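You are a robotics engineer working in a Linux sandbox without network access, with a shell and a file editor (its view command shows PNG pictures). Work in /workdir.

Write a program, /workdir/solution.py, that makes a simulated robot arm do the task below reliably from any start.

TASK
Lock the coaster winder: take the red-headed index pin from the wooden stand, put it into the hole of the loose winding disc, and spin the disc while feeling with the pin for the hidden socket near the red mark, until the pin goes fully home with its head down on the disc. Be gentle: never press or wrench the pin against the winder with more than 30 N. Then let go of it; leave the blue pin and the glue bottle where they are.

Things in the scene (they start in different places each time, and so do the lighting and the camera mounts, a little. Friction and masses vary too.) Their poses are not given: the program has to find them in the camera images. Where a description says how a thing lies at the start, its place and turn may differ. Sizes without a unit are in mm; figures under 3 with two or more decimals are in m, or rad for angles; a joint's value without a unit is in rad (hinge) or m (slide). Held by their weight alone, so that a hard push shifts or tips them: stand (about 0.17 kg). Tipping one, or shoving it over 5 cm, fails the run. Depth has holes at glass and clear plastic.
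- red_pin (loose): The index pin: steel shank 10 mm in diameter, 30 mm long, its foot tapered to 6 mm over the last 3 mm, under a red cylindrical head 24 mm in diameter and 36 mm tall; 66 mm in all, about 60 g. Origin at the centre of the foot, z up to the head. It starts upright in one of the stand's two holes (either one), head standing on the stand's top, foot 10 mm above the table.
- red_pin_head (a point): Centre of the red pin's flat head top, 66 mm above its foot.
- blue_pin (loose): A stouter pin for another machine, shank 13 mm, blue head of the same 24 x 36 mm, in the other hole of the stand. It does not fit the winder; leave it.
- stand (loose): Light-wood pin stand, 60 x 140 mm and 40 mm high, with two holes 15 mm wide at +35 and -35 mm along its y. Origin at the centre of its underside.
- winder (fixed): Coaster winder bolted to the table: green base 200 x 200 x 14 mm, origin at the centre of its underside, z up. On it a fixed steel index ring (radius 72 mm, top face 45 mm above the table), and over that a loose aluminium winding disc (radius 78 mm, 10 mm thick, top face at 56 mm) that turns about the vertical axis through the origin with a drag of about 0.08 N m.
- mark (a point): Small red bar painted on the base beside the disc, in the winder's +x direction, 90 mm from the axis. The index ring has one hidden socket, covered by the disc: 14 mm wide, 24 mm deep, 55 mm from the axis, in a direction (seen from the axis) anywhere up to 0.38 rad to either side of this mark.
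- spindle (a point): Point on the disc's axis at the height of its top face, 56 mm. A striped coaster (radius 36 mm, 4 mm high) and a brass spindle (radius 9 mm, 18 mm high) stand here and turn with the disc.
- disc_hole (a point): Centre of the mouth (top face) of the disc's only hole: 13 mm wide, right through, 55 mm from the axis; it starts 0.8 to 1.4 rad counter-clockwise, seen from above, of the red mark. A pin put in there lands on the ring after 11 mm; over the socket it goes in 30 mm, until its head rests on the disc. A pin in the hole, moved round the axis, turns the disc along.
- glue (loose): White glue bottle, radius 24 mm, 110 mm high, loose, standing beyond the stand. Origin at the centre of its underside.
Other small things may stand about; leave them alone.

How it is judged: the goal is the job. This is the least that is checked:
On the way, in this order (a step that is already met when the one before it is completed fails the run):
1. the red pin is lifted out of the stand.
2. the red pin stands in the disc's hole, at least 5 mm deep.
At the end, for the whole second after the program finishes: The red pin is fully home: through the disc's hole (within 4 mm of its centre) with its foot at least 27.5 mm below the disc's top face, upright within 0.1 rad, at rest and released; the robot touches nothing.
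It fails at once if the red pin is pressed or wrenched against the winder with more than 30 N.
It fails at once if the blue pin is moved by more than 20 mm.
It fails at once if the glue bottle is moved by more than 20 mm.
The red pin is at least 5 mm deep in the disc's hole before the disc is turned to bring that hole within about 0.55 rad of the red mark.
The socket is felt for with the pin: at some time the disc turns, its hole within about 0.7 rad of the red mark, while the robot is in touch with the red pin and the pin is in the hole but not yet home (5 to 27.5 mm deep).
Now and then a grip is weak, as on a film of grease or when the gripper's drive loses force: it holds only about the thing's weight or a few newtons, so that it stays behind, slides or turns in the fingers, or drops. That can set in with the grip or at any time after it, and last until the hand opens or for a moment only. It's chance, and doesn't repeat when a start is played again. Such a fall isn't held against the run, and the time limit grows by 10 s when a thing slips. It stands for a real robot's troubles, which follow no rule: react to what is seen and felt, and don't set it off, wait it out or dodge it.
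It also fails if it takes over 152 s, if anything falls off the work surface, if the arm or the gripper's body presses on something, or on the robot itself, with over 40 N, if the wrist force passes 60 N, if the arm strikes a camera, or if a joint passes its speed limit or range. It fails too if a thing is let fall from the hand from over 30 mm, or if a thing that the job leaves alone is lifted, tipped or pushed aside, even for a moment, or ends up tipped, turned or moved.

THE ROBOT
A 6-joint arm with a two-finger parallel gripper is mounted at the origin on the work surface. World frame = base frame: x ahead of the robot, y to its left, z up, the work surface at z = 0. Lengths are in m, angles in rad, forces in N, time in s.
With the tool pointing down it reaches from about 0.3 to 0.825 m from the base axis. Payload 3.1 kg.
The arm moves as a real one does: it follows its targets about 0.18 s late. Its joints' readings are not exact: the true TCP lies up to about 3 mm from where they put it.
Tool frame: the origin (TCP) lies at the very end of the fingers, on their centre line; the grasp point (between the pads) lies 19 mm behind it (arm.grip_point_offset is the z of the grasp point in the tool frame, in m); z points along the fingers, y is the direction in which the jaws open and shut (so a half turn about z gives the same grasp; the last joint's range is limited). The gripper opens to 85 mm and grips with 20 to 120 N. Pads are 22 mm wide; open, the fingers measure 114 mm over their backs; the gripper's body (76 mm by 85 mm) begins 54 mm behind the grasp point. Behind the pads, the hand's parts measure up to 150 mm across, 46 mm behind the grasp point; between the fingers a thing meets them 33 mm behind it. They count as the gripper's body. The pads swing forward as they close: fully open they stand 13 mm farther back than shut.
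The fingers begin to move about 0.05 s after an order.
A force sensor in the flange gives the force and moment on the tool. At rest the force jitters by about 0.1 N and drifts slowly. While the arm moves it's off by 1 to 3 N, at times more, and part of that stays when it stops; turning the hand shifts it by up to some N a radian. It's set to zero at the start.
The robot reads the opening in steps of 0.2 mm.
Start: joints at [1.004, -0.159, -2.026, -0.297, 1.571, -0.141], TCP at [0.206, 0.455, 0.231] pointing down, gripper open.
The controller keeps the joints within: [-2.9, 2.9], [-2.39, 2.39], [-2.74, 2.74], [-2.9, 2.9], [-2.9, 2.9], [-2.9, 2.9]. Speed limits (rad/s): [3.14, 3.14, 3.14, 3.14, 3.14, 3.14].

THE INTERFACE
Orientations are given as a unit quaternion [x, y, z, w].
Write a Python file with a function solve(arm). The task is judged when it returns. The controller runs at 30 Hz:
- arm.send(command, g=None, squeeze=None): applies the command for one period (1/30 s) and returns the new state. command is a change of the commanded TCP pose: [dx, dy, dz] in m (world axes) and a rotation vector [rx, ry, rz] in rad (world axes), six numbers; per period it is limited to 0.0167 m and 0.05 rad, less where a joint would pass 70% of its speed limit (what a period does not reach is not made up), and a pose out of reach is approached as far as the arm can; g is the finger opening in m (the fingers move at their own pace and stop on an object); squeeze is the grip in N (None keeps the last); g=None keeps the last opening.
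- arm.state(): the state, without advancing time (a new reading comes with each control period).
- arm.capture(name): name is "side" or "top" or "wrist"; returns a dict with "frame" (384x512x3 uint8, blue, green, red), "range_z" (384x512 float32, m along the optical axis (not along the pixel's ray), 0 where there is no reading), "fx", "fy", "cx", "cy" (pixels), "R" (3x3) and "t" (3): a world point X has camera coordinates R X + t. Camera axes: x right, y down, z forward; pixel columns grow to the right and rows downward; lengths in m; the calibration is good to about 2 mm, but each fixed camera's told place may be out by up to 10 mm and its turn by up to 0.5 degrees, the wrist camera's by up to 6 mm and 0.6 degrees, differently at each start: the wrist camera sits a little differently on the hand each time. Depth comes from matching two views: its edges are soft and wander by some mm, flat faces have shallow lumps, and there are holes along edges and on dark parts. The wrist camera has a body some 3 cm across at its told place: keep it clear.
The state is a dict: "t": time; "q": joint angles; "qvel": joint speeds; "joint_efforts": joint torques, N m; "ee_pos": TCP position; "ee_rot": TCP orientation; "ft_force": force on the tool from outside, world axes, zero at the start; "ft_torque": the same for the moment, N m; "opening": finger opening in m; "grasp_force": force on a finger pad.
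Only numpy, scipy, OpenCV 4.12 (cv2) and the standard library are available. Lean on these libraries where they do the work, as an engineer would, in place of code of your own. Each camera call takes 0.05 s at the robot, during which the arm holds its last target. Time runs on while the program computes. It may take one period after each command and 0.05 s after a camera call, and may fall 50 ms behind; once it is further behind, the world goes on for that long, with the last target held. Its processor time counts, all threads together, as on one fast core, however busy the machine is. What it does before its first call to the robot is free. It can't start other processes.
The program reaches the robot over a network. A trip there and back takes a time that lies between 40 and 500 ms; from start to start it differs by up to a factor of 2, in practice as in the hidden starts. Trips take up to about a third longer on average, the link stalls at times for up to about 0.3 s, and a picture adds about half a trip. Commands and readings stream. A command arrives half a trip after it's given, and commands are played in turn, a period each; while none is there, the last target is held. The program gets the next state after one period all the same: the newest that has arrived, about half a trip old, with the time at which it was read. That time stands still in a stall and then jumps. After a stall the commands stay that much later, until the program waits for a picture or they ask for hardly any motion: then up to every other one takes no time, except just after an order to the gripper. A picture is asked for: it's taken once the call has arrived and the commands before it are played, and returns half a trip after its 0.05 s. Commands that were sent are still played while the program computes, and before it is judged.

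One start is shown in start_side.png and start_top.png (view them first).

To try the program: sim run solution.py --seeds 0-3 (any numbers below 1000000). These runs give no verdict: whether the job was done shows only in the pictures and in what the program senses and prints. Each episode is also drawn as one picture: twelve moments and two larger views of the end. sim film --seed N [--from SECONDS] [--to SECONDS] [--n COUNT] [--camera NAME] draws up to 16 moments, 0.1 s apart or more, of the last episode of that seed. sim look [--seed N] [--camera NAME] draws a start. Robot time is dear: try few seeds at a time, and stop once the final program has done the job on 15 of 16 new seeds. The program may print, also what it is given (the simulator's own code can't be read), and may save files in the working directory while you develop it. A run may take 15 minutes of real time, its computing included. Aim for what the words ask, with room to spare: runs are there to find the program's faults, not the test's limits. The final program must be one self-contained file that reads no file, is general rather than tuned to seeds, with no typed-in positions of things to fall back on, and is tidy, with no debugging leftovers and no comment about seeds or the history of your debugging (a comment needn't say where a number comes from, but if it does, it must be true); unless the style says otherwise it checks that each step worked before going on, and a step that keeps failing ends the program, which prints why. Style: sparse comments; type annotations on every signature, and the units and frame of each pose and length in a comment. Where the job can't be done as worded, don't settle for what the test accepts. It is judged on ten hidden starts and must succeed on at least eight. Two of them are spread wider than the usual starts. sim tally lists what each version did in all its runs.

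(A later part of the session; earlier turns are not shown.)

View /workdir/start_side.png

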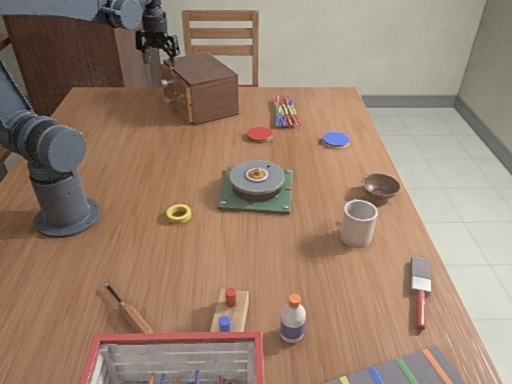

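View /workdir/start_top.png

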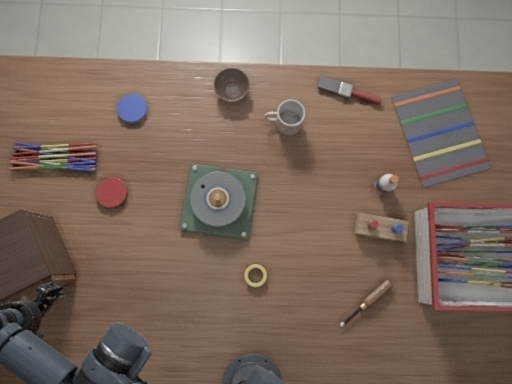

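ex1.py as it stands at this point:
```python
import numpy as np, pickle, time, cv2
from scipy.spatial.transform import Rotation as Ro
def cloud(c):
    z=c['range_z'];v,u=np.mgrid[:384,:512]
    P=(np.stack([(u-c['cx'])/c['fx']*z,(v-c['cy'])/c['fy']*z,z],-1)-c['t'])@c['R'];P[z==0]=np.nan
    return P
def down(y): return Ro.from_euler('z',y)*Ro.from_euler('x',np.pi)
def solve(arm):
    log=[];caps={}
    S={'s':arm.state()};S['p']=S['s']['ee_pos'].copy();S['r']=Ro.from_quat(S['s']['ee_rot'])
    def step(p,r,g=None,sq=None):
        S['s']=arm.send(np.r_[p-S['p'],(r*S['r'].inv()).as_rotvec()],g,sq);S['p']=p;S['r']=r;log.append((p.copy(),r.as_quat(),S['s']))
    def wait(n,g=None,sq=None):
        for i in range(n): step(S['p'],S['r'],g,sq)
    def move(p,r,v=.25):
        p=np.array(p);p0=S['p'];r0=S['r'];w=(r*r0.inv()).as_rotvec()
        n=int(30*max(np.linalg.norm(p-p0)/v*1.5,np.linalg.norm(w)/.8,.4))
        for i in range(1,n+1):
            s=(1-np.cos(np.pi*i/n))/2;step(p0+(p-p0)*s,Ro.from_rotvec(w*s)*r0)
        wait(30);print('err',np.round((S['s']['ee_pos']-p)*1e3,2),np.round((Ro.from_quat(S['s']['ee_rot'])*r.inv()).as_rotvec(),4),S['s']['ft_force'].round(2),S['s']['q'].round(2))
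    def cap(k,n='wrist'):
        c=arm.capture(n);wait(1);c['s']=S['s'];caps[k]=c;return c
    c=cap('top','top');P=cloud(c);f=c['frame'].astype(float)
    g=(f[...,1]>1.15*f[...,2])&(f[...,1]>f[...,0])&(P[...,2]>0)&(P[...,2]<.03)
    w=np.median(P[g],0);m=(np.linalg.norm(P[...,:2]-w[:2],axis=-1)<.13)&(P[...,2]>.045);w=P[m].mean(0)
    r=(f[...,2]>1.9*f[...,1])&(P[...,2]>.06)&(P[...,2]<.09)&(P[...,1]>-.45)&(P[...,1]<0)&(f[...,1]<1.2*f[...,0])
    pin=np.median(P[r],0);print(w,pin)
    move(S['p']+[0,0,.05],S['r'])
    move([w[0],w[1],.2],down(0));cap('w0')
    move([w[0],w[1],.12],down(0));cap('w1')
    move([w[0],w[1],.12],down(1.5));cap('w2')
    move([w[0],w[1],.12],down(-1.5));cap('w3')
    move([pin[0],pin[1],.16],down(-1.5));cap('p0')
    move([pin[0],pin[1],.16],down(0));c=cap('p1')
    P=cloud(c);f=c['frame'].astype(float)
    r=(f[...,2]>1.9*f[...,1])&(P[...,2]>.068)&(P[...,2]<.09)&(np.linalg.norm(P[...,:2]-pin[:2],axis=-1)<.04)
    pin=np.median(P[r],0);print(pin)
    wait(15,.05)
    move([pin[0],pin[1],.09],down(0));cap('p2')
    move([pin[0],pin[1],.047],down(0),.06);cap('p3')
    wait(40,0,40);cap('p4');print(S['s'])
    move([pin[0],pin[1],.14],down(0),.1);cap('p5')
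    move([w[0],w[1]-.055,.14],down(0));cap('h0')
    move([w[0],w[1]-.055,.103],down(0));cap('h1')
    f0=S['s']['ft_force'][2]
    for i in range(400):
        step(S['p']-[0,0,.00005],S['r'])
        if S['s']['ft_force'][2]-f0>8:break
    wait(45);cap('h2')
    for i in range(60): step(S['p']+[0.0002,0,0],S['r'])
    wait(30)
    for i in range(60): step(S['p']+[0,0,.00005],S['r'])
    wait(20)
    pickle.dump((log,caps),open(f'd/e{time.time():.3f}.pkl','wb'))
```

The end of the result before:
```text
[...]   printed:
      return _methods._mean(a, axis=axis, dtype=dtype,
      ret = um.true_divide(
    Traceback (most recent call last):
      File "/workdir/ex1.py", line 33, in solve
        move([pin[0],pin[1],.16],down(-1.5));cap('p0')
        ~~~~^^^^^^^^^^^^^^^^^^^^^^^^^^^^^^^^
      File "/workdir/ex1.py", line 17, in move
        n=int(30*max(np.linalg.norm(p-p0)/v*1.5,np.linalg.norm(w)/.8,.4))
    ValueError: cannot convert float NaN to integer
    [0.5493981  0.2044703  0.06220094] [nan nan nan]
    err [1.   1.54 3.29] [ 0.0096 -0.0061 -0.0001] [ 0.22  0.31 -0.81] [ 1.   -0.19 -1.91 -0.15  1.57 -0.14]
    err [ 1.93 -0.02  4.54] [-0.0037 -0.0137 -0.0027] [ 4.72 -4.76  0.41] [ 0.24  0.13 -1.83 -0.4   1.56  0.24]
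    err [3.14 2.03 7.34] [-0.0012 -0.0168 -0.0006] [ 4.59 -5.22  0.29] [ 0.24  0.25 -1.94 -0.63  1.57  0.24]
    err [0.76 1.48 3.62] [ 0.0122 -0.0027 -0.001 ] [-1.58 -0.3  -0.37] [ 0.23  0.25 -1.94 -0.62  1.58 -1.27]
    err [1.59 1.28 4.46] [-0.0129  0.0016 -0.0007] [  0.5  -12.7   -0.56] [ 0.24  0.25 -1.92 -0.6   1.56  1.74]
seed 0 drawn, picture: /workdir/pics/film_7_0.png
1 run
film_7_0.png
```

```bash
cd /workdir; cat > v2.py <<'E'
import pickle,glob,cv2,numpy as np
from ex1 import cloud
fs=sorted(glob.glob('d/c*.pkl'));D=[pickle.load(open(f,'rb')) for f in fs]
rows=[]
for d in D:
    c=d['top'];P=cloud(c);f=c['frame'];hsv=cv2.cvtColor(f,cv2.COLOR_BGR2HSV)
    print('table',np.nanmedian(P[120:340,100:400,2]))
    n,l,st,ce=cv2.connectedComponentsWithStats(((P[...,2]>.032)&(P[...,2]<.1)).astype('uint8'))
    for i in range(1,n):
        if 500<st[i,4]<3500:
            m=l==i;q=P[m];r=cv2.minAreaRect(q[:,:2].astype('f4')*1000)
            if r[0][1]<-450: continue
            top=m&(P[...,2]>np.median(q[:,2])+.022)
            k,l2,s2,c2=cv2.connectedComponentsWithStats(top.astype('uint8'))
            print(st[i,4],np.round(r[0]),np.round(r[1]),round(r[2]),np.median(q[:,2]).round(3),[(s2[j,4].item(),np.median(f[l2==j],0).tolist(),P[l2==j].mean(0).round(3).tolist()) for j in range(1,k) if s2[j,4]>8])
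    rows.append(cv2.resize(f[150:280,110:420],None,fx=2.5,fy=2.5,interpolation=cv2.INTER_CUBIC))
cv2.imwrite('a.png',np.vstack([np.hstack(rows[i:i+2]) for i in(0,2,4)]))
E
python3 v2.py
```

View /workdir/a.png

```text
table 0.00457590342586362
620 [873. -64.] [103. 115.] 34 0.067 [(9, [153.0, 157.0, 162.0], [0.898, -0.069, 0.092])]
2371 [506. 123.] [158. 155.] 18 0.061 []
937 [ 467. -290.] [ 60. 143.] 8 0.044 [(54, [70.0, 76.0, 132.5], [0.469, -0.323, 0.076]), (50, [118.5, 87.0, 80.5], [0.461, -0.256, 0.076])]
753 [369. 554.] [231.  35.] 24 0.067 [(67, [50.0, 61.0, 81.0], [0.414, 0.57, 0.094]), (60, [48.0, 59.0, 79.0], [0.321, 0.52, 0.095])]
table 0.0038832054670322174
575 [873. -24.] [115.  98.] 34 0.064 []
2344 [474. 301.] [158. 157.] 5 0.058 []
979 [ 456. -174.] [ 60. 141.] 6 0.045 [(52, [83.0, 91.0, 154.0], [0.459, -0.205, 0.076]), (53, [120.0, 93.0, 87.0], [0.45, -0.137, 0.077])]
773 [362. 544.] [211.  36.] 21 0.067 [(129, [57.0, 67.0, 87.0], [0.357, 0.536, 0.095])]
table -0.0035455295744610963
2374 [475. 222.] [160. 156.] 25 0.053 []
739 [ 432. -246.] [ 58. 140.] 13 0.036 [(61, [99.0, 107.0, 177.0], [0.442, -0.28, 0.068]), (56, [145.0, 113.0, 102.0], [0.422, -0.213, 0.067])]
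763 [353. 564.] [214.  33.] 22 0.067 [(133, [58.0, 66.0, 82.0], [0.351, 0.556, 0.095])]
table 0.006584895640782401
618 [873. -69.] [ 99. 107.] 5 0.065 [(10, [160.0, 168.5, 172.0], [0.83, -0.071, 0.089])]
2460 [555. 211.] [161. 160.] 71 0.062 []
1018 [ 525. -126.] [ 62. 144.] 18 0.046 [(52, [83.0, 89.0, 155.0], [0.533, -0.159, 0.077]), (53, [132.0, 100.0, 92.0], [0.514, -0.092, 0.077])]
834 [380. 569.] [239.  44.] 28 0.068 [(149, [47.0, 54.0, 69.0], [0.359, 0.538, 0.095])]
table -0.006323781898489474
2158 [566.  73.] [156. 151.] 16 0.049 []
643 [ 526. -347.] [ 58. 139.] 2 0.036 [(54, [117.5, 90.0, 81.0], [0.524, -0.311, 0.066]), (56, [73.0, 79.0, 143.0], [0.529, -0.381, 0.066])]
744 [361. 556.] [221.  33.] 25 0.066 [(41, [55.0, 65.0, 84.0], [0.42, 0.577, 0.094]), (93, [53.0, 63.0, 82.0], [0.328, 0.528, 0.094])]
table -0.003605304468955877
2385 [523. 253.] [159. 154.] 88 0.052 []
850 [ 456. -221.] [ 57. 136.] 20 0.037 [(51, [86.0, 92.0, 155.0], [0.467, -0.252, 0.069]), (52, [132.5, 100.0, 91.0], [0.446, -0.187, 0.068])]
800 [368. 563.] [235.  36.] 28 0.068 [(128, [53.0, 61.0, 75.0], [0.357, 0.542, 0.095])]
```

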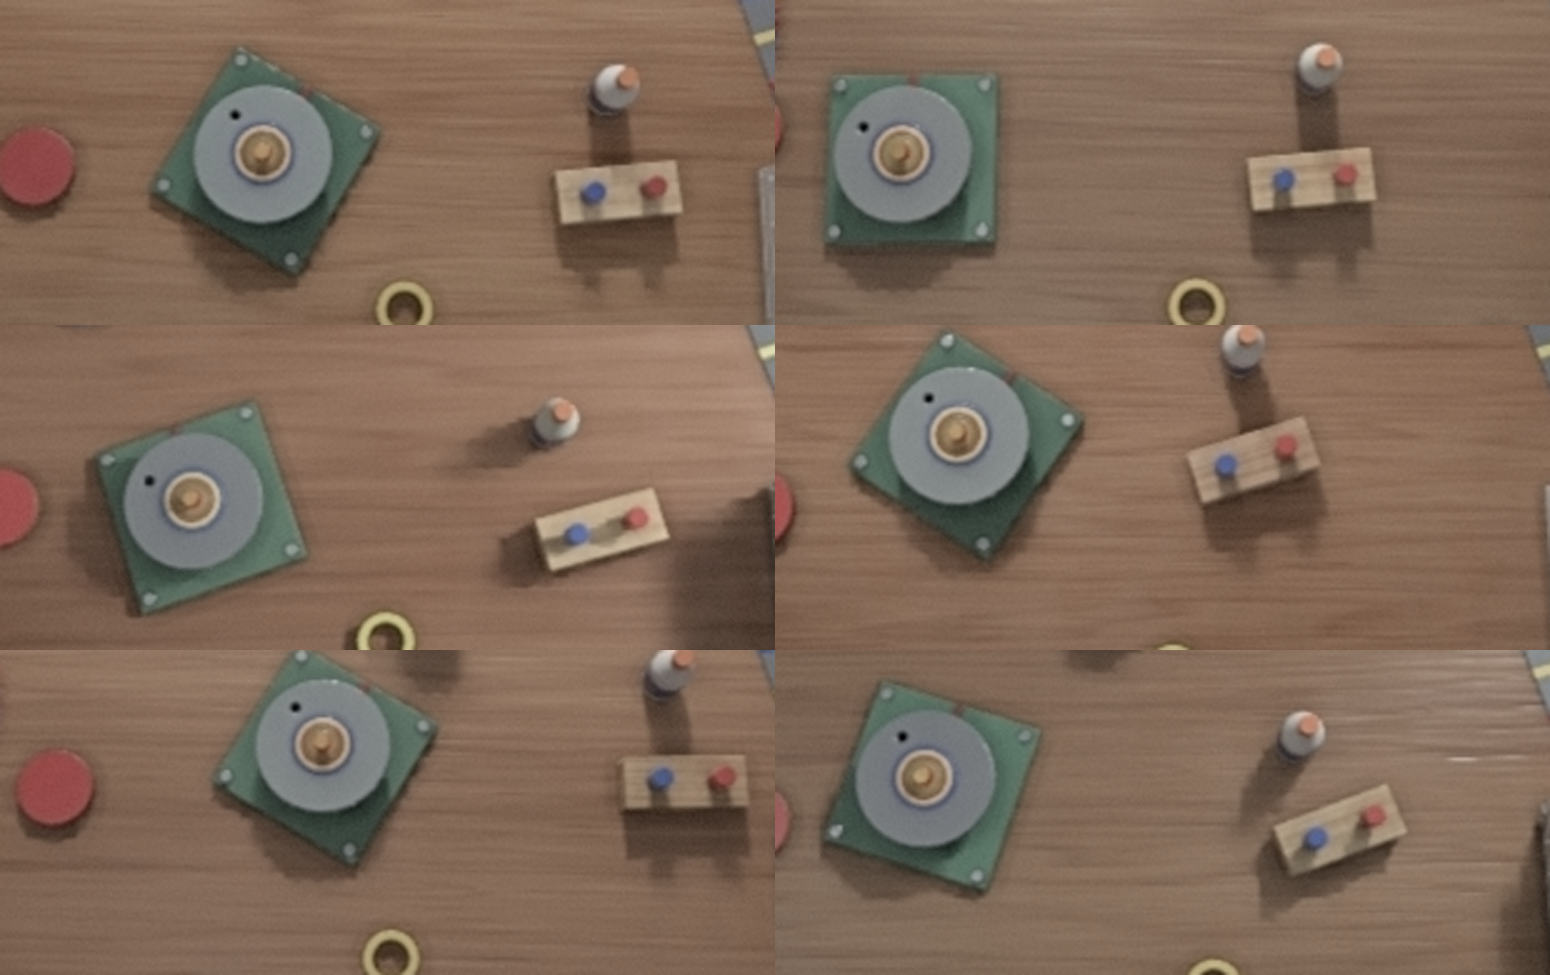

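```bash
cd /workdir; python3 - <<'E'
s=open('ex1.py').read()
a=s.index("    g=(f[...,1]");b=s.index("    move(S['p']+[0,0,.05]")
s=s[:a]+"    w=np.array([.506,.123]);pin=np.array([.469,-.323])\n"+s[b:]
s=s.replace("(f[...,2]>1.9*f[...,1])&(P[...,2]>.068)","(f[...,2]>1.5*f[...,1])&(P[...,2]>.066)")
s=s.replace("""        wait(30);print""","""        wait(25)
        if p[2]<.125:
          for k in range(2):
            e=p-S['s']['ee_pos'];er=(r*Ro.from_quat(S['s']['ee_rot']).inv()).as_rotvec();print('  fix',(e*1e3).round(2),er.round(4))
            for i in range(8):S['s']=arm.send(np.r_[e,er]/8);log.append((p.copy(),r.as_quat(),S['s']))
            wait(25)
        print""")
s=s.replace("""    move([w[0],w[1],.12],down(-1.5));cap('w3')\n""","").replace("""    move([pin[0],pin[1],.16],down(-1.5));cap('p0')\n""","    move([w[0],w[1],.2],down(1))\n")
open('ex1.py','w').write(s)
E
sim run ex1.py --seeds 0; ls pics d
```

```text
seed 0: stopped at 23.27 s: the program stopped with an error, or used up its computing time (23.27 s)
  peaks (forces smoothed over 0.04 s; joint_speed as a share of its limit): {'wrist_N': 2.52, 'joint_speed': 0.38}
  printed:
    numpy/_core/fromnumeric.py:3860: RuntimeWarning: Mean of empty slice.
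      return _methods._mean(a, axis=axis, dtype=dtype,
    numpy/_core/_methods.py:136: RuntimeWarning: invalid value encountered in divide
      ret = um.true_divide(
    Traceback (most recent call last):
      File "/workdir/ex1.py", line 41, in solve
        move([pin[0],pin[1],.09],down(0));cap('p2')
        ~~~~^^^^^^^^^^^^^^^^^^^^^^^^^^^^^
      File "/workdir/ex1.py", line 17, in move
        n=int(30*max(np.linalg.norm(p-p0)/v*1.5,np.linalg.norm(w)/.8,.4))
    ValueError: cannot convert float NaN to integer
    err [1.07 1.66 1.65] [ 0.0085 -0.0054 -0.    ] [ 0.38  0.09 -0.58] [ 1.   -0.19 -1.91 -0.15  1.57 -0.14]
    err [ 1.32 -0.92  4.49] [-0.0041 -0.013  -0.0033] [ 5.13 -3.82  0.3 ] [ 0.1  -0.07 -2.03 -0.41  1.57  0.11]
      fix [-3.15 -1.72 -8.35] [0.0018 0.0159 0.0007]
      fix [ 1.43 -1.62  2.26] [ 0.0017  0.0006 -0.0007]
    err [-2.29 -1.95 -4.83] [ 0.0003  0.0074 -0.0007] [ 5.07 -4.93  0.39] [ 0.1   0.08 -2.16 -0.66  1.57  0.1 ]
      fix [0.11 2.37 1.54] [ 0.001  -0.0033  0.0105]
      fix [-0.48 -0.37 -0.51] [ 0.0024  0.0035 -0.0095]
    err [-0.18  0.85 -0.1 ] [-0.0003 -0.0017  0.004 ] [-1.7  -0.45  0.08] [ 0.1   0.08 -2.15 -0.66  1.57 -1.4 ]
    err [-1.95  0.08 -4.49] [0.0009 0.0035 0.0162] [0.76 0.34 0.36] [ 0.1  -0.06 -2.04 -0.41  1.57 -0.91]
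    err [-1.18  0.03 -0.62] [-0.0002  0.0016  0.0009] [ 4.92 -3.77 -0.26] [-0.73  0.14 -1.95 -0.52  1.57 -0.73]
    [nan nan nan]
seed 0 drawn, picture: /workdir/pics/film_8_0.png
1 run
d:
c1799217514.275.pkl
c1799217514.410.pkl
c1799217514.727.pkl
c1799217514.831.pkl
c1799217519.633.pkl
c1799217519.869.pkl

pics:
film_7_0.png
film_8_0.png
```

```bash
cd /workdir; python3 - <<'E'
s=open('ex1.py').read()
s=s.replace("    w=np.array([.506,.123]);pin=np.array([.469,-.323])\n","""    P[...,2]-=np.nanmedian(P[120:340,100:400,2])
    n,l,st,ce=cv2.connectedComponentsWithStats(((P[...,2]>.028)&(P[...,2]<.1)).astype('uint8'))
    for i in range(1,n):
        if 300<st[i,4]<3500:
            m=l==i;q=P[m];r=cv2.minAreaRect(q[:,:2].astype('f4')*1000);a,b=sorted(r[1])
            if abs(a-158)<12 and abs(b-158)<12:w=np.array(r[0])/1e3
            if abs(a-62)<12 and abs(b-142)<12:pin=P[m&(P[...,2]>.062)&(f[...,2]>1.3*f[...,0])].mean(0)
    print(w,pin)
""")
s=s.replace("def solve(arm):\n    log=[];caps={}","log=[];caps={}\ndef solve(arm):\n    try: run(arm)\n    finally: pickle.dump((log,caps),open(f'd/e.pkl','wb'))\ndef run(arm):")
s=s.replace("    pickle.dump((log,caps),open(f'd/e{time.time():.3f}.pkl','wb'))\n","")
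open('ex1.py','w').write(s)
E
sim run ex1.py --seeds 0; python3 -c "import matplotlib"
```

```text
seed 0: ran (63.43 s)
  peaks (forces smoothed over 0.04 s; joint_speed as a share of its limit): {'wrist_N': 17.82, 'joint_speed': 0.39}
  printed:
    [0.55513025 0.21019885] [ 0.53246139 -0.15836005  0.07108415]
    err [1.07 1.66 1.65] [ 0.0085 -0.0054 -0.    ] [ 0.38  0.09 -0.58] [ 1.   -0.19 -1.91 -0.15  1.57 -0.14]
    err [-0.17  2.02  4.67] [-0.0042 -0.0132  0.0046] [ 5.31 -5.12  0.13] [ 0.25  0.15 -1.81 -0.4   1.56  0.24]
      fix [ -4.15  -2.25 -14.94] [0.0012 0.0172 0.0006]
      fix [ 3.01 -0.85  9.35] [ 0.0019 -0.0029 -0.0007]
    err [-1.14 -1.86 -5.39] [-0.0006  0.0053 -0.0008] [ 5.53 -5.13  0.23] [ 0.24  0.28 -1.92 -0.63  1.57  0.24]
      fix [-0.38  1.69  1.13] [-0.0007 -0.001   0.0093]
      fix [-0.31  0.55 -0.1 ] [ 0.0014  0.0005 -0.0072]
    err [0.03 0.27 0.14] [-0.0015 -0.0006  0.0036] [-2.52 -0.28 -0.43] [ 0.24  0.28 -1.92 -0.62  1.57 -1.26]
    err [-1.66  0.2  -3.13] [-0.0008  0.0029  0.0114] [ 0.98  0.54 -0.92] [ 0.24  0.16 -1.81 -0.4   1.57 -0.77]
    err [-0.76  0.9  -0.13] [-0.0012  0.0011  0.003 ] [ 5.1  -4.66  0.41] [-0.41  0.1  -1.99 -0.52  1.57 -0.42]
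    [ 0.52643349 -0.16150864  0.07725092]
      fix [-3.15  0.13 -8.54] [0.0016 0.0038 0.0021]
      fix [ 3.26 -0.72  8.01] [-0.002 -0.004 -0.003]
    err [-1.42 -0.21 -2.89] [0.0014 0.0028 0.0005] [ 4.32 -4.43  0.55] [-0.43  0.23 -2.09 -0.75  1.57 -0.43]
      fix [ 0.14  0.09 -3.74] [ 0.0004 -0.0003 -0.0004]
      fix [0.2  0.06 4.08] [ 0.0004 -0.0003  0.0002]
    err [-0.84  0.46 -4.31] [ 0.0018  0.0027 -0.0004] [ 5.14 -4.82  0.44] [-0.43  0.34 -2.12 -0.89  1.57 -0.43]
    {'t': 33.775, 'q': array([-0.42574189,  0.33466547, -2.11432523, -0.87886017,  1.57261658,
           -0.42541618]), 'qvel': array([ 0.00128974,  0.0001258 , -0.00151542,  0.00043349, -0.00068607,
           -0.00114635]), 'joint_efforts': array([  2.8900577 , -33.15527226,  21.13467866,  -1.74890621,
             0.76961295,  -0.67896409]), 'ee_pos': array([ 0.52681287, -0.16125335,  0.04691137]), 'ee_rot': array([ 9.99999517e-01, -1.62550706e-04,  6.78949079e-04, -6.91503788e-04]), 'ft_force': array([ 5.1876985 , -4.84825422,  0.07812239]), 'ft_torque': array([-0.17018913, -0.16034761, -0.05442915]), 'grasp_force': 41.593430042266846, 'opening': 0.022644}
    err [ 0.14  0.13 -1.24] [ 0.0007 -0.0007  0.0004] [ 5.69 -4.29 -0.59] [-0.43  0.13 -2.04 -0.59  1.57 -0.43]
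    err [-0.37 -0.22 -0.23] [ 0.0018 -0.0005  0.001 ] [ 5.08 -5.06 -0.58] [ 0.15  0.19 -1.95 -0.58  1.57  0.15]
      fix [-0.83 -0.2  -1.2 ] [-0.0007  0.0013 -0.    ]
      fix [0.6  0.17 1.37] [ 0.0003 -0.0007 -0.    ]
    err [-0.66 -0.18 -1.46] [-0.0003  0.0007  0.    ] [ 5.28 -4.67 -0.18] [ 0.15  0.27 -1.99 -0.69  1.57  0.15]
seed 0 drawn, picture: /workdir/pics/film_9_0.png
1 run
Traceback (most recent call last):
  File "<string>", line 1, in <module>
    import matplotlib
ModuleNotFoundError: No module named 'matplotlib'
```

```bash
cd /workdir; cat > plot.py <<'E'
import cv2,numpy as np
def plot(t,panels,fn,W=1500,H=220):
    out=[];t=np.array(t)
    for name,Y in panels:
        Y=np.array(Y,float).reshape(len(t),-1);im=np.full((H,W,3),255,'uint8');lo,hi=np.nanmin(Y),np.nanmax(Y)+1e-9
        for k in range(int(t[0])+1,int(t[-1])+1):
            x=int((k-t[0])/(t[-1]-t[0])*(W-70))+60;cv2.line(im,(x,0),(x,H),(230,)*3);cv2.putText(im,str(k),(x,H-2),0,.35,(0,0,0))
        for v in np.linspace(lo,hi,5):
            y=int(H-15-(v-lo)/(hi-lo)*(H-30));cv2.line(im,(60,y),(W,y),(230,)*3);cv2.putText(im,f'{v:.2f}',(0,y),0,.4,(0,0,0))
        for j in range(Y.shape[1]):
            p=np.c_[(t-t[0])/(t[-1]-t[0])*(W-70)+60,H-15-(Y[:,j]-lo)/(hi-lo)*(H-30)].astype('int32')
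            cv2.polylines(im,[p],False,[(0,0,255),(0,160,0),(255,0,0),(0,0,0),(200,0,200),(0,180,200)][j])
        cv2.putText(im,name,(70,14),0,.5,(0,0,0));out.append(im)
    cv2.imwrite(fn,np.vstack(out))
E
cat > v3.py <<'E'
import pickle,cv2,numpy as np
from plot import plot
log,caps=pickle.load(open('d/e.pkl','rb'))
ks=[k for k in caps if k!='top'];print(ks)
im=[caps[k]['frame'] for k in ks];im+=[im[0]*0]*(12-len(im))
cv2.imwrite('a.png',np.vstack([np.hstack(im[i:i+3]) for i in(0,3,6,9)]))
t=np.array([l[2]['t'] for l in log]);p=np.array([l[0] for l in log]);e=np.array([l[2]['ee_pos'] for l in log]);F=np.array([l[2]['ft_force'] for l in log])
m=t>44;m2=(t>20)&(t<34)
plot(t[m],[('z',np.c_[p[m,2],e[m,2]].clip(0,.11)*1e3),('xy',(e-p)[m,:2].clip(-.004,.004)*1e3),('F',F[m])],'b.png')
plot(t[m2],[('z',np.c_[p[m2,2],e[m2,2]].clip(0,.17)*1e3),('xy',(e-p)[m2].clip(-.01,.01)*1e3),('F',F[m2])],'c.png')
cv2.imwrite('b.png',np.vstack([cv2.imread('b.png'),cv2.imread('c.png')]))
E
python3 v3.py
```

View /workdir/a.png

View /workdir/b.png

```text
['w0', 'w1', 'w2', 'p1', 'p2', 'p3', 'p4', 'p5', 'h0', 'h1', 'h2']
```

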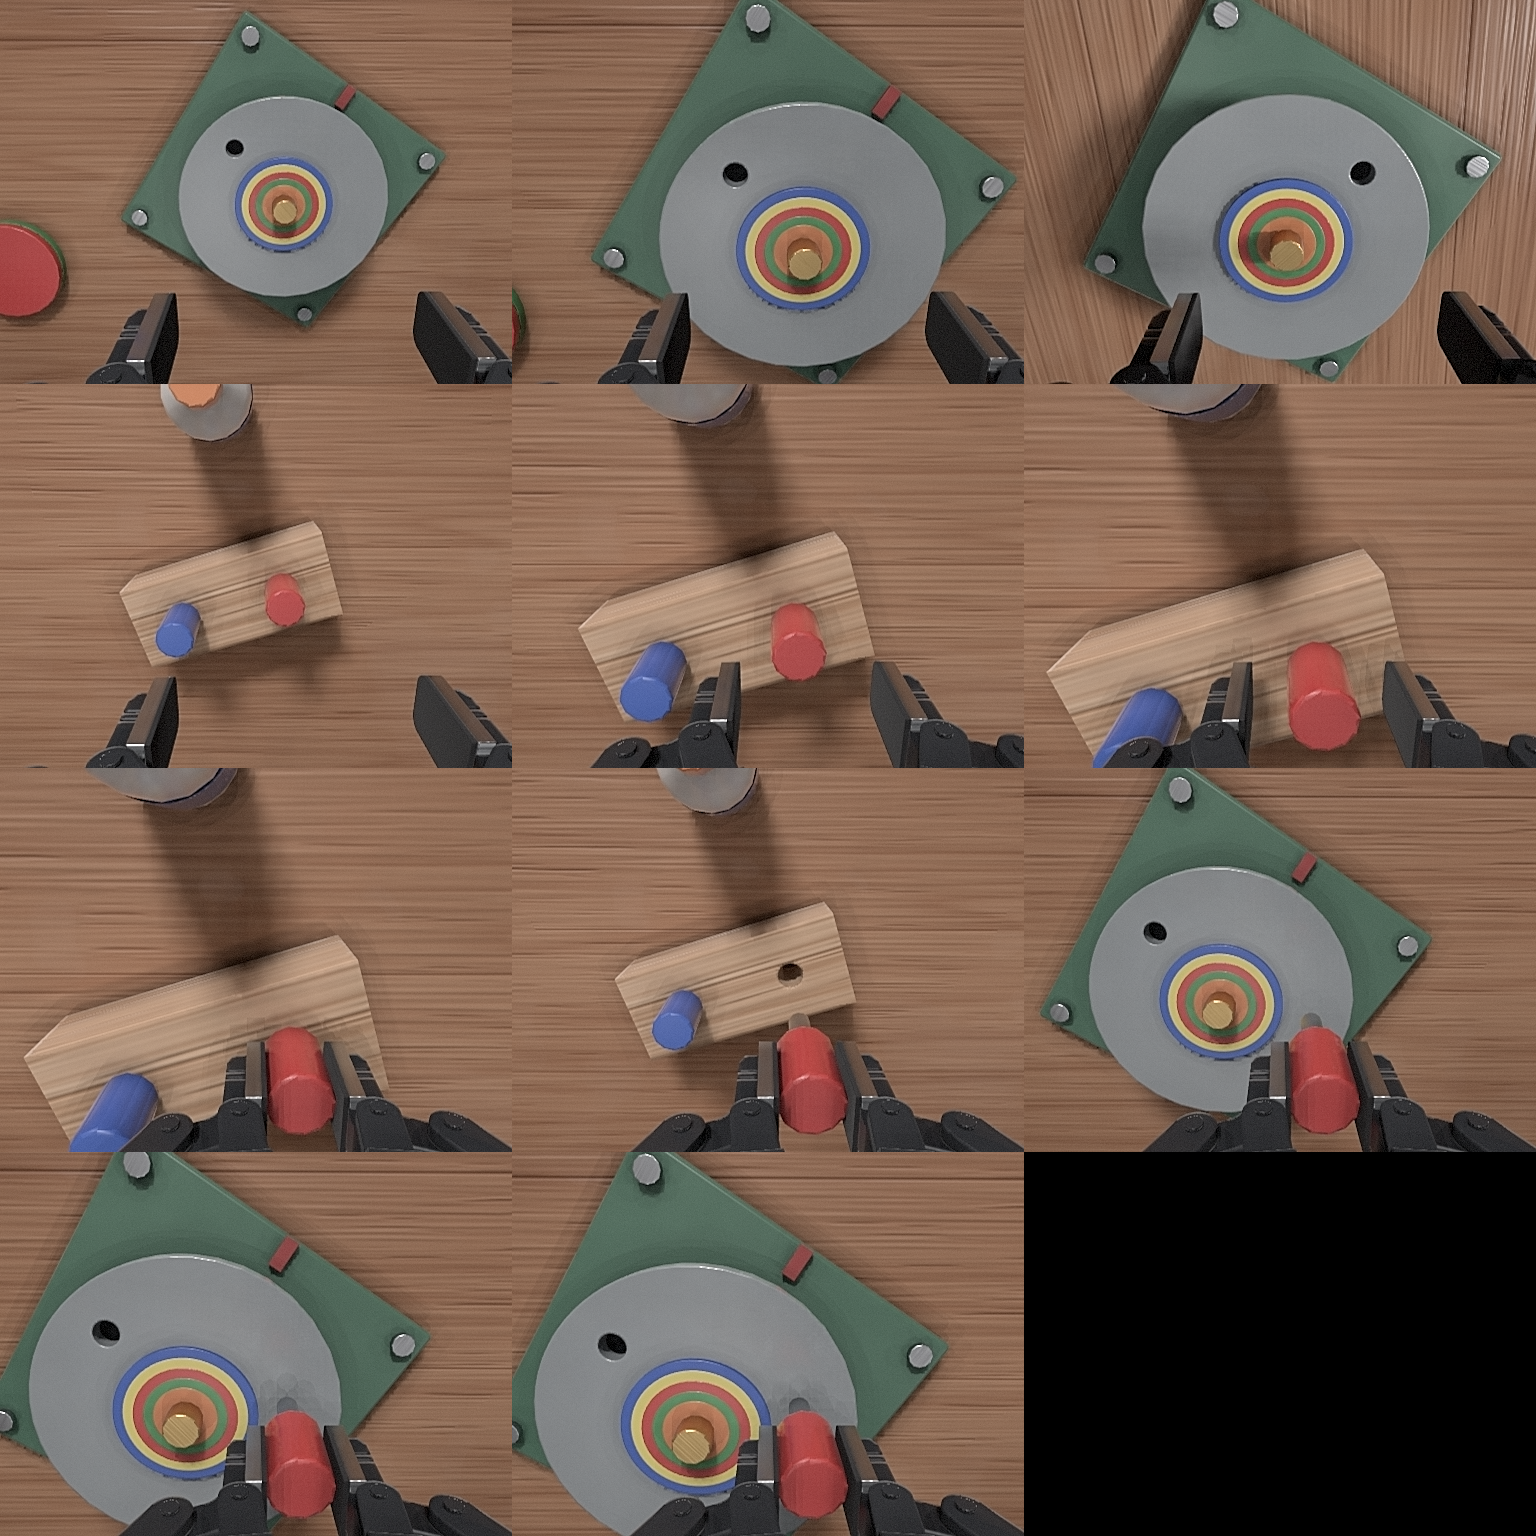

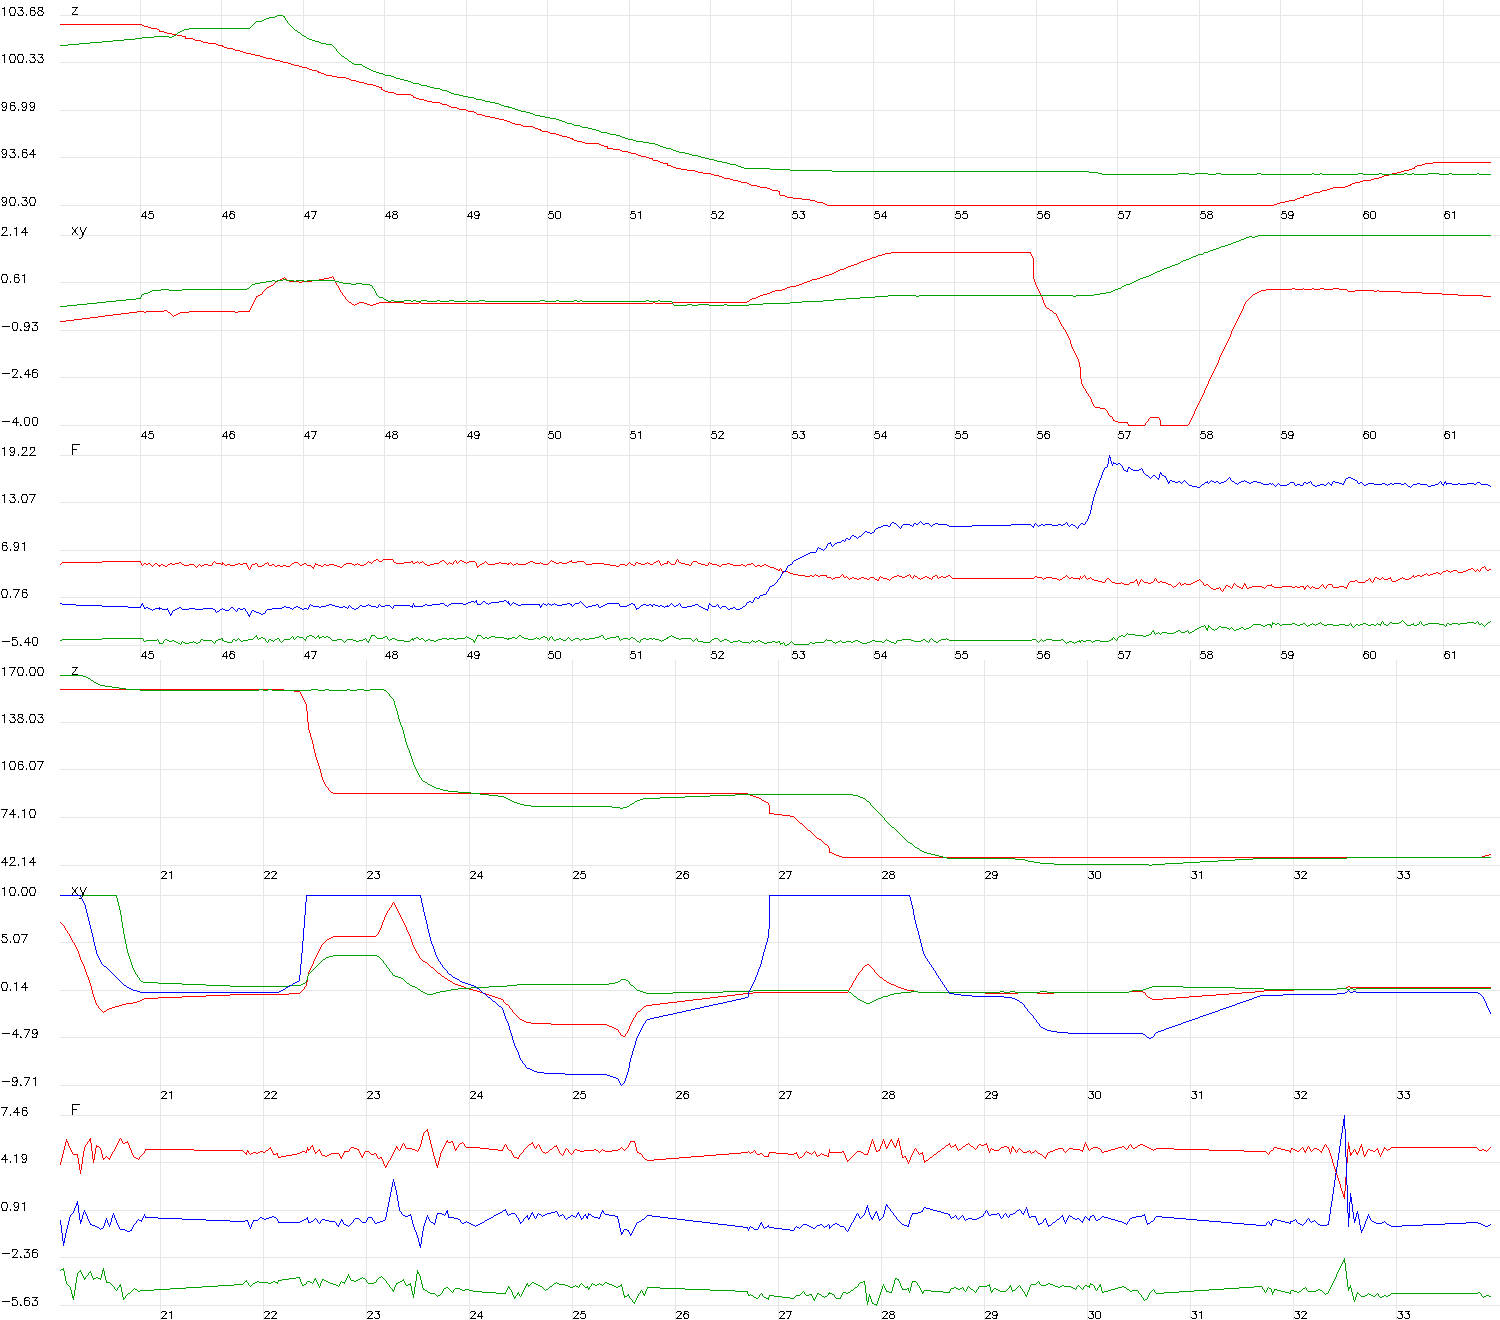

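```bash
cd /workdir; cat > k.py <<'E'
import pickle,numpy as np
from scipy.spatial.transform import Rotation as Ro
from scipy.optimize import least_squares
from plot import plot
log,caps=pickle.load(open('d/e.pkl','rb'))
S=[l[2] for l in log];t=np.array([s['t'] for s in S]);q=np.array([s['q'] for s in S]);e=np.array([s['ee_pos'] for s in S]);R=Ro.from_quat([s['ee_rot'] for s in S])
T=np.array([s['joint_efforts'] for s in S]);F=np.array([s['ft_force'] for s in S]);V=np.array([s['qvel'] for s in S])
c,s=np.cos(q[:,0]),np.sin(q[:,0]);z=R.as_matrix()[:,:,2]
rad=lambda v:v[:,0]*c+v[:,1]*s;lat=lambda v:-v[:,0]*s+v[:,1]*c
A=np.c_[np.ones(len(t)),lat(z)];x=np.linalg.lstsq(A,lat(e),rcond=None);print(x[:2])
for s3 in(1,-1):
 for s4 in(1,-1):
  a=q[:,1];b=a+s3*q[:,2];d=b+s4*q[:,3]
  A=np.c_[np.ones(len(t)),np.sin(a),np.cos(a),np.sin(b),np.cos(b),np.sin(d),np.cos(d)]
  print(s3,s4,np.ptp(d),[ (np.linalg.lstsq(A,y,rcond=None)[0].round(4),np.linalg.lstsq(A,y,rcond=None)[1]) for y in(rad(e)-x[0][1]*rad(z),e[:,2]-x[0][1]*z[:,2])])
m=t>43
plot(t[m],[('q',(q[m]-q[m][-1])[:,:5].clip(-.03,.03)*1e3),('T',(T[m]-T[m][-1])[:,:5]),('F',F[m]),('v',V[m].clip(-.03,.03)*1e3)],'b.png',H=300)
for k,cp in caps.items():
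    if k=='top':continue
    s=cp['s'];Rt=Ro.from_quat(s['ee_rot']).as_matrix();print(k,(Rt.T@(-cp['R'].T@cp['t']-s['ee_pos'])*1e3).round(2),Ro.from_matrix(Rt.T@cp['R'].T).as_rotvec().round(4),s['t'])
print(np.round(np.diff(t)[1500:1600]*30,1))
E
python3 k.py
```

View /workdir/b.png

```text
(array([0.07029, 0.23251]), array([2.73565701e-30]))
1 1 0.6209625832388301 [(array([ 0.0658,  0.0862,  0.6401,  0.2481,  0.2279, -0.1116, -0.0966]), array([3.04342702e-05])), (array([ 0.3477, -1.0412,  0.0818, -0.3789,  0.6142,  0.2123, -0.0584]), array([0.00015544]))]
1 -1 1.1137321407231724 [(array([-0.1054,  0.0842,  1.1422,  0.3015,  0.2698,  0.1203, -0.0105]), array([0.00763609])), (array([ 0.2828, -0.9737, -0.0502, -0.3177,  0.2297,  0.0022,  0.1602]), array([0.0048456]))]
-1 1 0.0383963543144894 [(array([-0.    ,  0.3381,  0.    ,  0.3564,  0.    ,  0.2077,  0.    ]), array([2.3644544e-29])), (array([ 0.2342,  0.    ,  0.3381, -0.    ,  0.3564,  0.    ,  0.2077]), array([4.38428553e-29]))]
-1 -1 1.4927751229466006 [(array([ 2.095e-01,  3.380e-01, -1.000e-04,  3.541e-01,  1.100e-03,
        4.000e-04, -5.000e-04]), array([5.78868192e-08])), (array([ 0.0912,  0.0134,  0.3976,  0.1792,  0.4144, -0.0825,  0.0031]), array([0.00097005]))]
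w0 [  84.37  -11.14 -143.1 ] [-0.2584 -0.2592  1.5557] 6.1083
w1 [  84.    -12.11 -142.98] [-0.2587 -0.259   1.5541] 10.6
w2 [  84.    -12.11 -143.07] [-0.2589 -0.2591  1.5541] 16.3917
p1 [  84.03  -12.16 -143.08] [-0.2587 -0.2589  1.5541] 21.8
p2 [  83.81  -11.32 -143.07] [-0.2585 -0.2592  1.5554] 26.7
p3 [  83.42  -12.37 -142.18] [-0.2593 -0.2607  1.5539] 31.6917
p4 [  84.03  -12.12 -143.09] [-0.2586 -0.259   1.5542] 33.775
p5 [  84.02  -12.13 -143.05] [-0.2586 -0.259   1.5541] 37.0167
h0 [  84.04  -12.02 -143.09] [-0.2585 -0.2591  1.5543] 40.6083
h1 [  83.35  -11.84 -141.8 ] [-0.2606 -0.2603  1.5536] 45.0
h2 [  84.03  -12.11 -143.1 ] [-0.2586 -0.2589  1.5542] 55.9333
[1.  1.  1.  1.  1.5 1.  1.  1.  1.  0.5 0.  0.2 1.  1.  1.  1.  1.  3.2
 1.  1.  1.  0.2 0.  0.  0.5 1.  1.  1.  1.  1.  4.  1.  1.  0.5 1.  1.
 1.  1. ]
```

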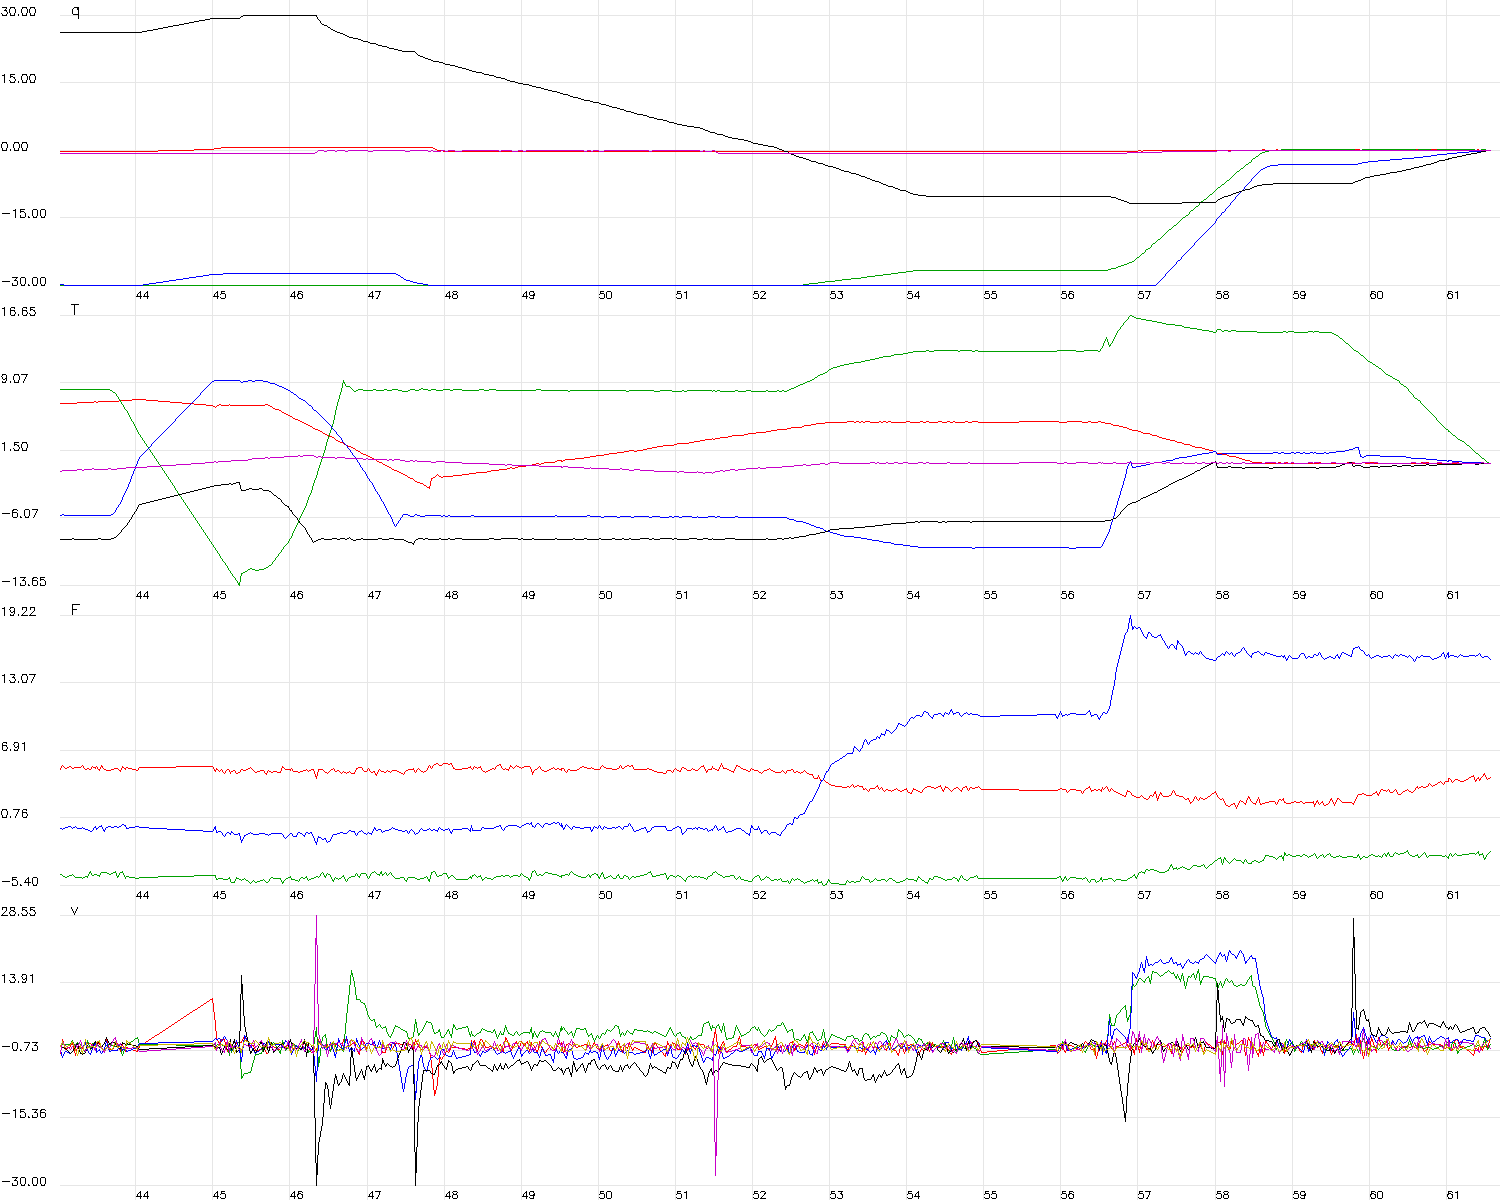

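```bash
cd /workdir; cat > k2.py <<'E'
import pickle,numpy as np
from scipy.spatial.transform import Rotation as Ro
log,caps=pickle.load(open('d/e.pkl','rb'))
S=[l[2] for l in log];q=np.array([s['q'] for s in S]);R=Ro.from_quat([s['ee_rot'] for s in S]);e=np.array([s['ee_pos'] for s in S])
for s5 in(1,-1):
  for s6 in(1,-1):
    A=Ro.from_euler('ZYZ',np.c_[q[:,0],q[:,1]-q[:,2]+q[:,3],s5*q[:,4]])
    C=A.inv()*R*Ro.from_euler('z',(-s6*q[:,5])[:,None]);print(s5,s6,(C*C[0].inv()).magnitude().max(),C[0].as_matrix().round(4).tolist())
c,s=np.cos(q[:,0]),np.sin(q[:,0]);z=R.as_matrix()[:,:,2];a=q[:,1];b=a-q[:,2];d=b+q[:,3]
print(np.linalg.lstsq(np.c_[a*0+1,np.cos(a),np.cos(b),np.cos(d),z[:,2]],e[:,2],rcond=None)[0])
E
python3 k2.py
cat > ex2.py <<'E'
import numpy as np, pickle, time
from scipy.spatial.transform import Rotation as Ro
def down(y): return Ro.from_euler('z',y)*Ro.from_euler('x',np.pi)
def solve(arm):
    log=[]
    S={'s':arm.state()};S['p']=S['s']['ee_pos'].copy();S['r']=Ro.from_quat(S['s']['ee_rot'])
    def step(p,r):
        S['s']=arm.send(np.r_[p-S['p'],(r*S['r'].inv()).as_rotvec()]);S['p']=p;S['r']=r;log.append((p.copy(),r.as_quat(),S['s']))
    def move(p,r,v=.25,T=0):
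        p=np.array(p);p0=S['p'];r0=S['r'];w=(r*r0.inv()).as_rotvec()
        n=int(30*max(np.linalg.norm(p-p0)/v*1.5,np.linalg.norm(w)/.8,.4,T))
        for i in range(1,n+1):
            s=(1-np.cos(np.pi*i/n))/2;step(p0+(p-p0)*s,Ro.from_rotvec(w*s)*r0)
        for i in range(45):step(p,r)
    move(S['p']+[0,0,.03],S['r'])
    move([.55,0,.2],down(0))
    for k in(1,-1,1):
        move([.55+k*.01,k*.02,.2-k*.03],Ro.from_euler('x',k*.03)*down(k*.1),T=1.5)
    move([.65,.1,.2],down(0));move([.65,.1,.24],down(0))
    pickle.dump(log,open(f'd/f{time.time():.3f}.pkl','wb'))
E
sim run ex2.py --seeds 1-3
```

```text
1 1 1.0677783136387644e-15 [[0.0, -1.0, -0.0], [-0.0, 0.0, -1.0], [1.0, 0.0, -0.0]]
1 -1 2.247120470750112 [[0.2783, -0.9605, -0.0], [-0.0, 0.0, -1.0], [0.9605, 0.2783, -0.0]]
-1 1 0.026224160226446053 [[-0.0, 1.0, -0.0012], [0.0, 0.0012, 1.0], [1.0, 0.0, -0.0]]
-1 -1 2.2471226473887143 [[-0.2783, 0.9605, -0.0012], [-0.0003, 0.0011, 1.0], [0.9605, 0.2783, -0.0]]
[0.23423 0.33805 0.35635 0.20765 0.23251]
seed 1: ran (21.6 s)
  peaks (forces smoothed over 0.04 s; joint_speed as a share of its limit): {'wrist_N': 2.69, 'joint_speed': 0.24}
seed 2: ran (21.48 s)
  peaks (forces smoothed over 0.04 s; joint_speed as a share of its limit): {'wrist_N': 2.53, 'joint_speed': 0.23}
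seed 3: ran (21.51 s)
  peaks (forces smoothed over 0.04 s; joint_speed as a share of its limit): {'wrist_N': 2.68, 'joint_speed': 0.24}
seed 1 drawn, picture: /workdir/pics/film_12_1.png
seed 2 drawn, picture: /workdir/pics/film_12_2.png
seed 3 drawn, picture: /workdir/pics/film_12_3.png
3 run
```

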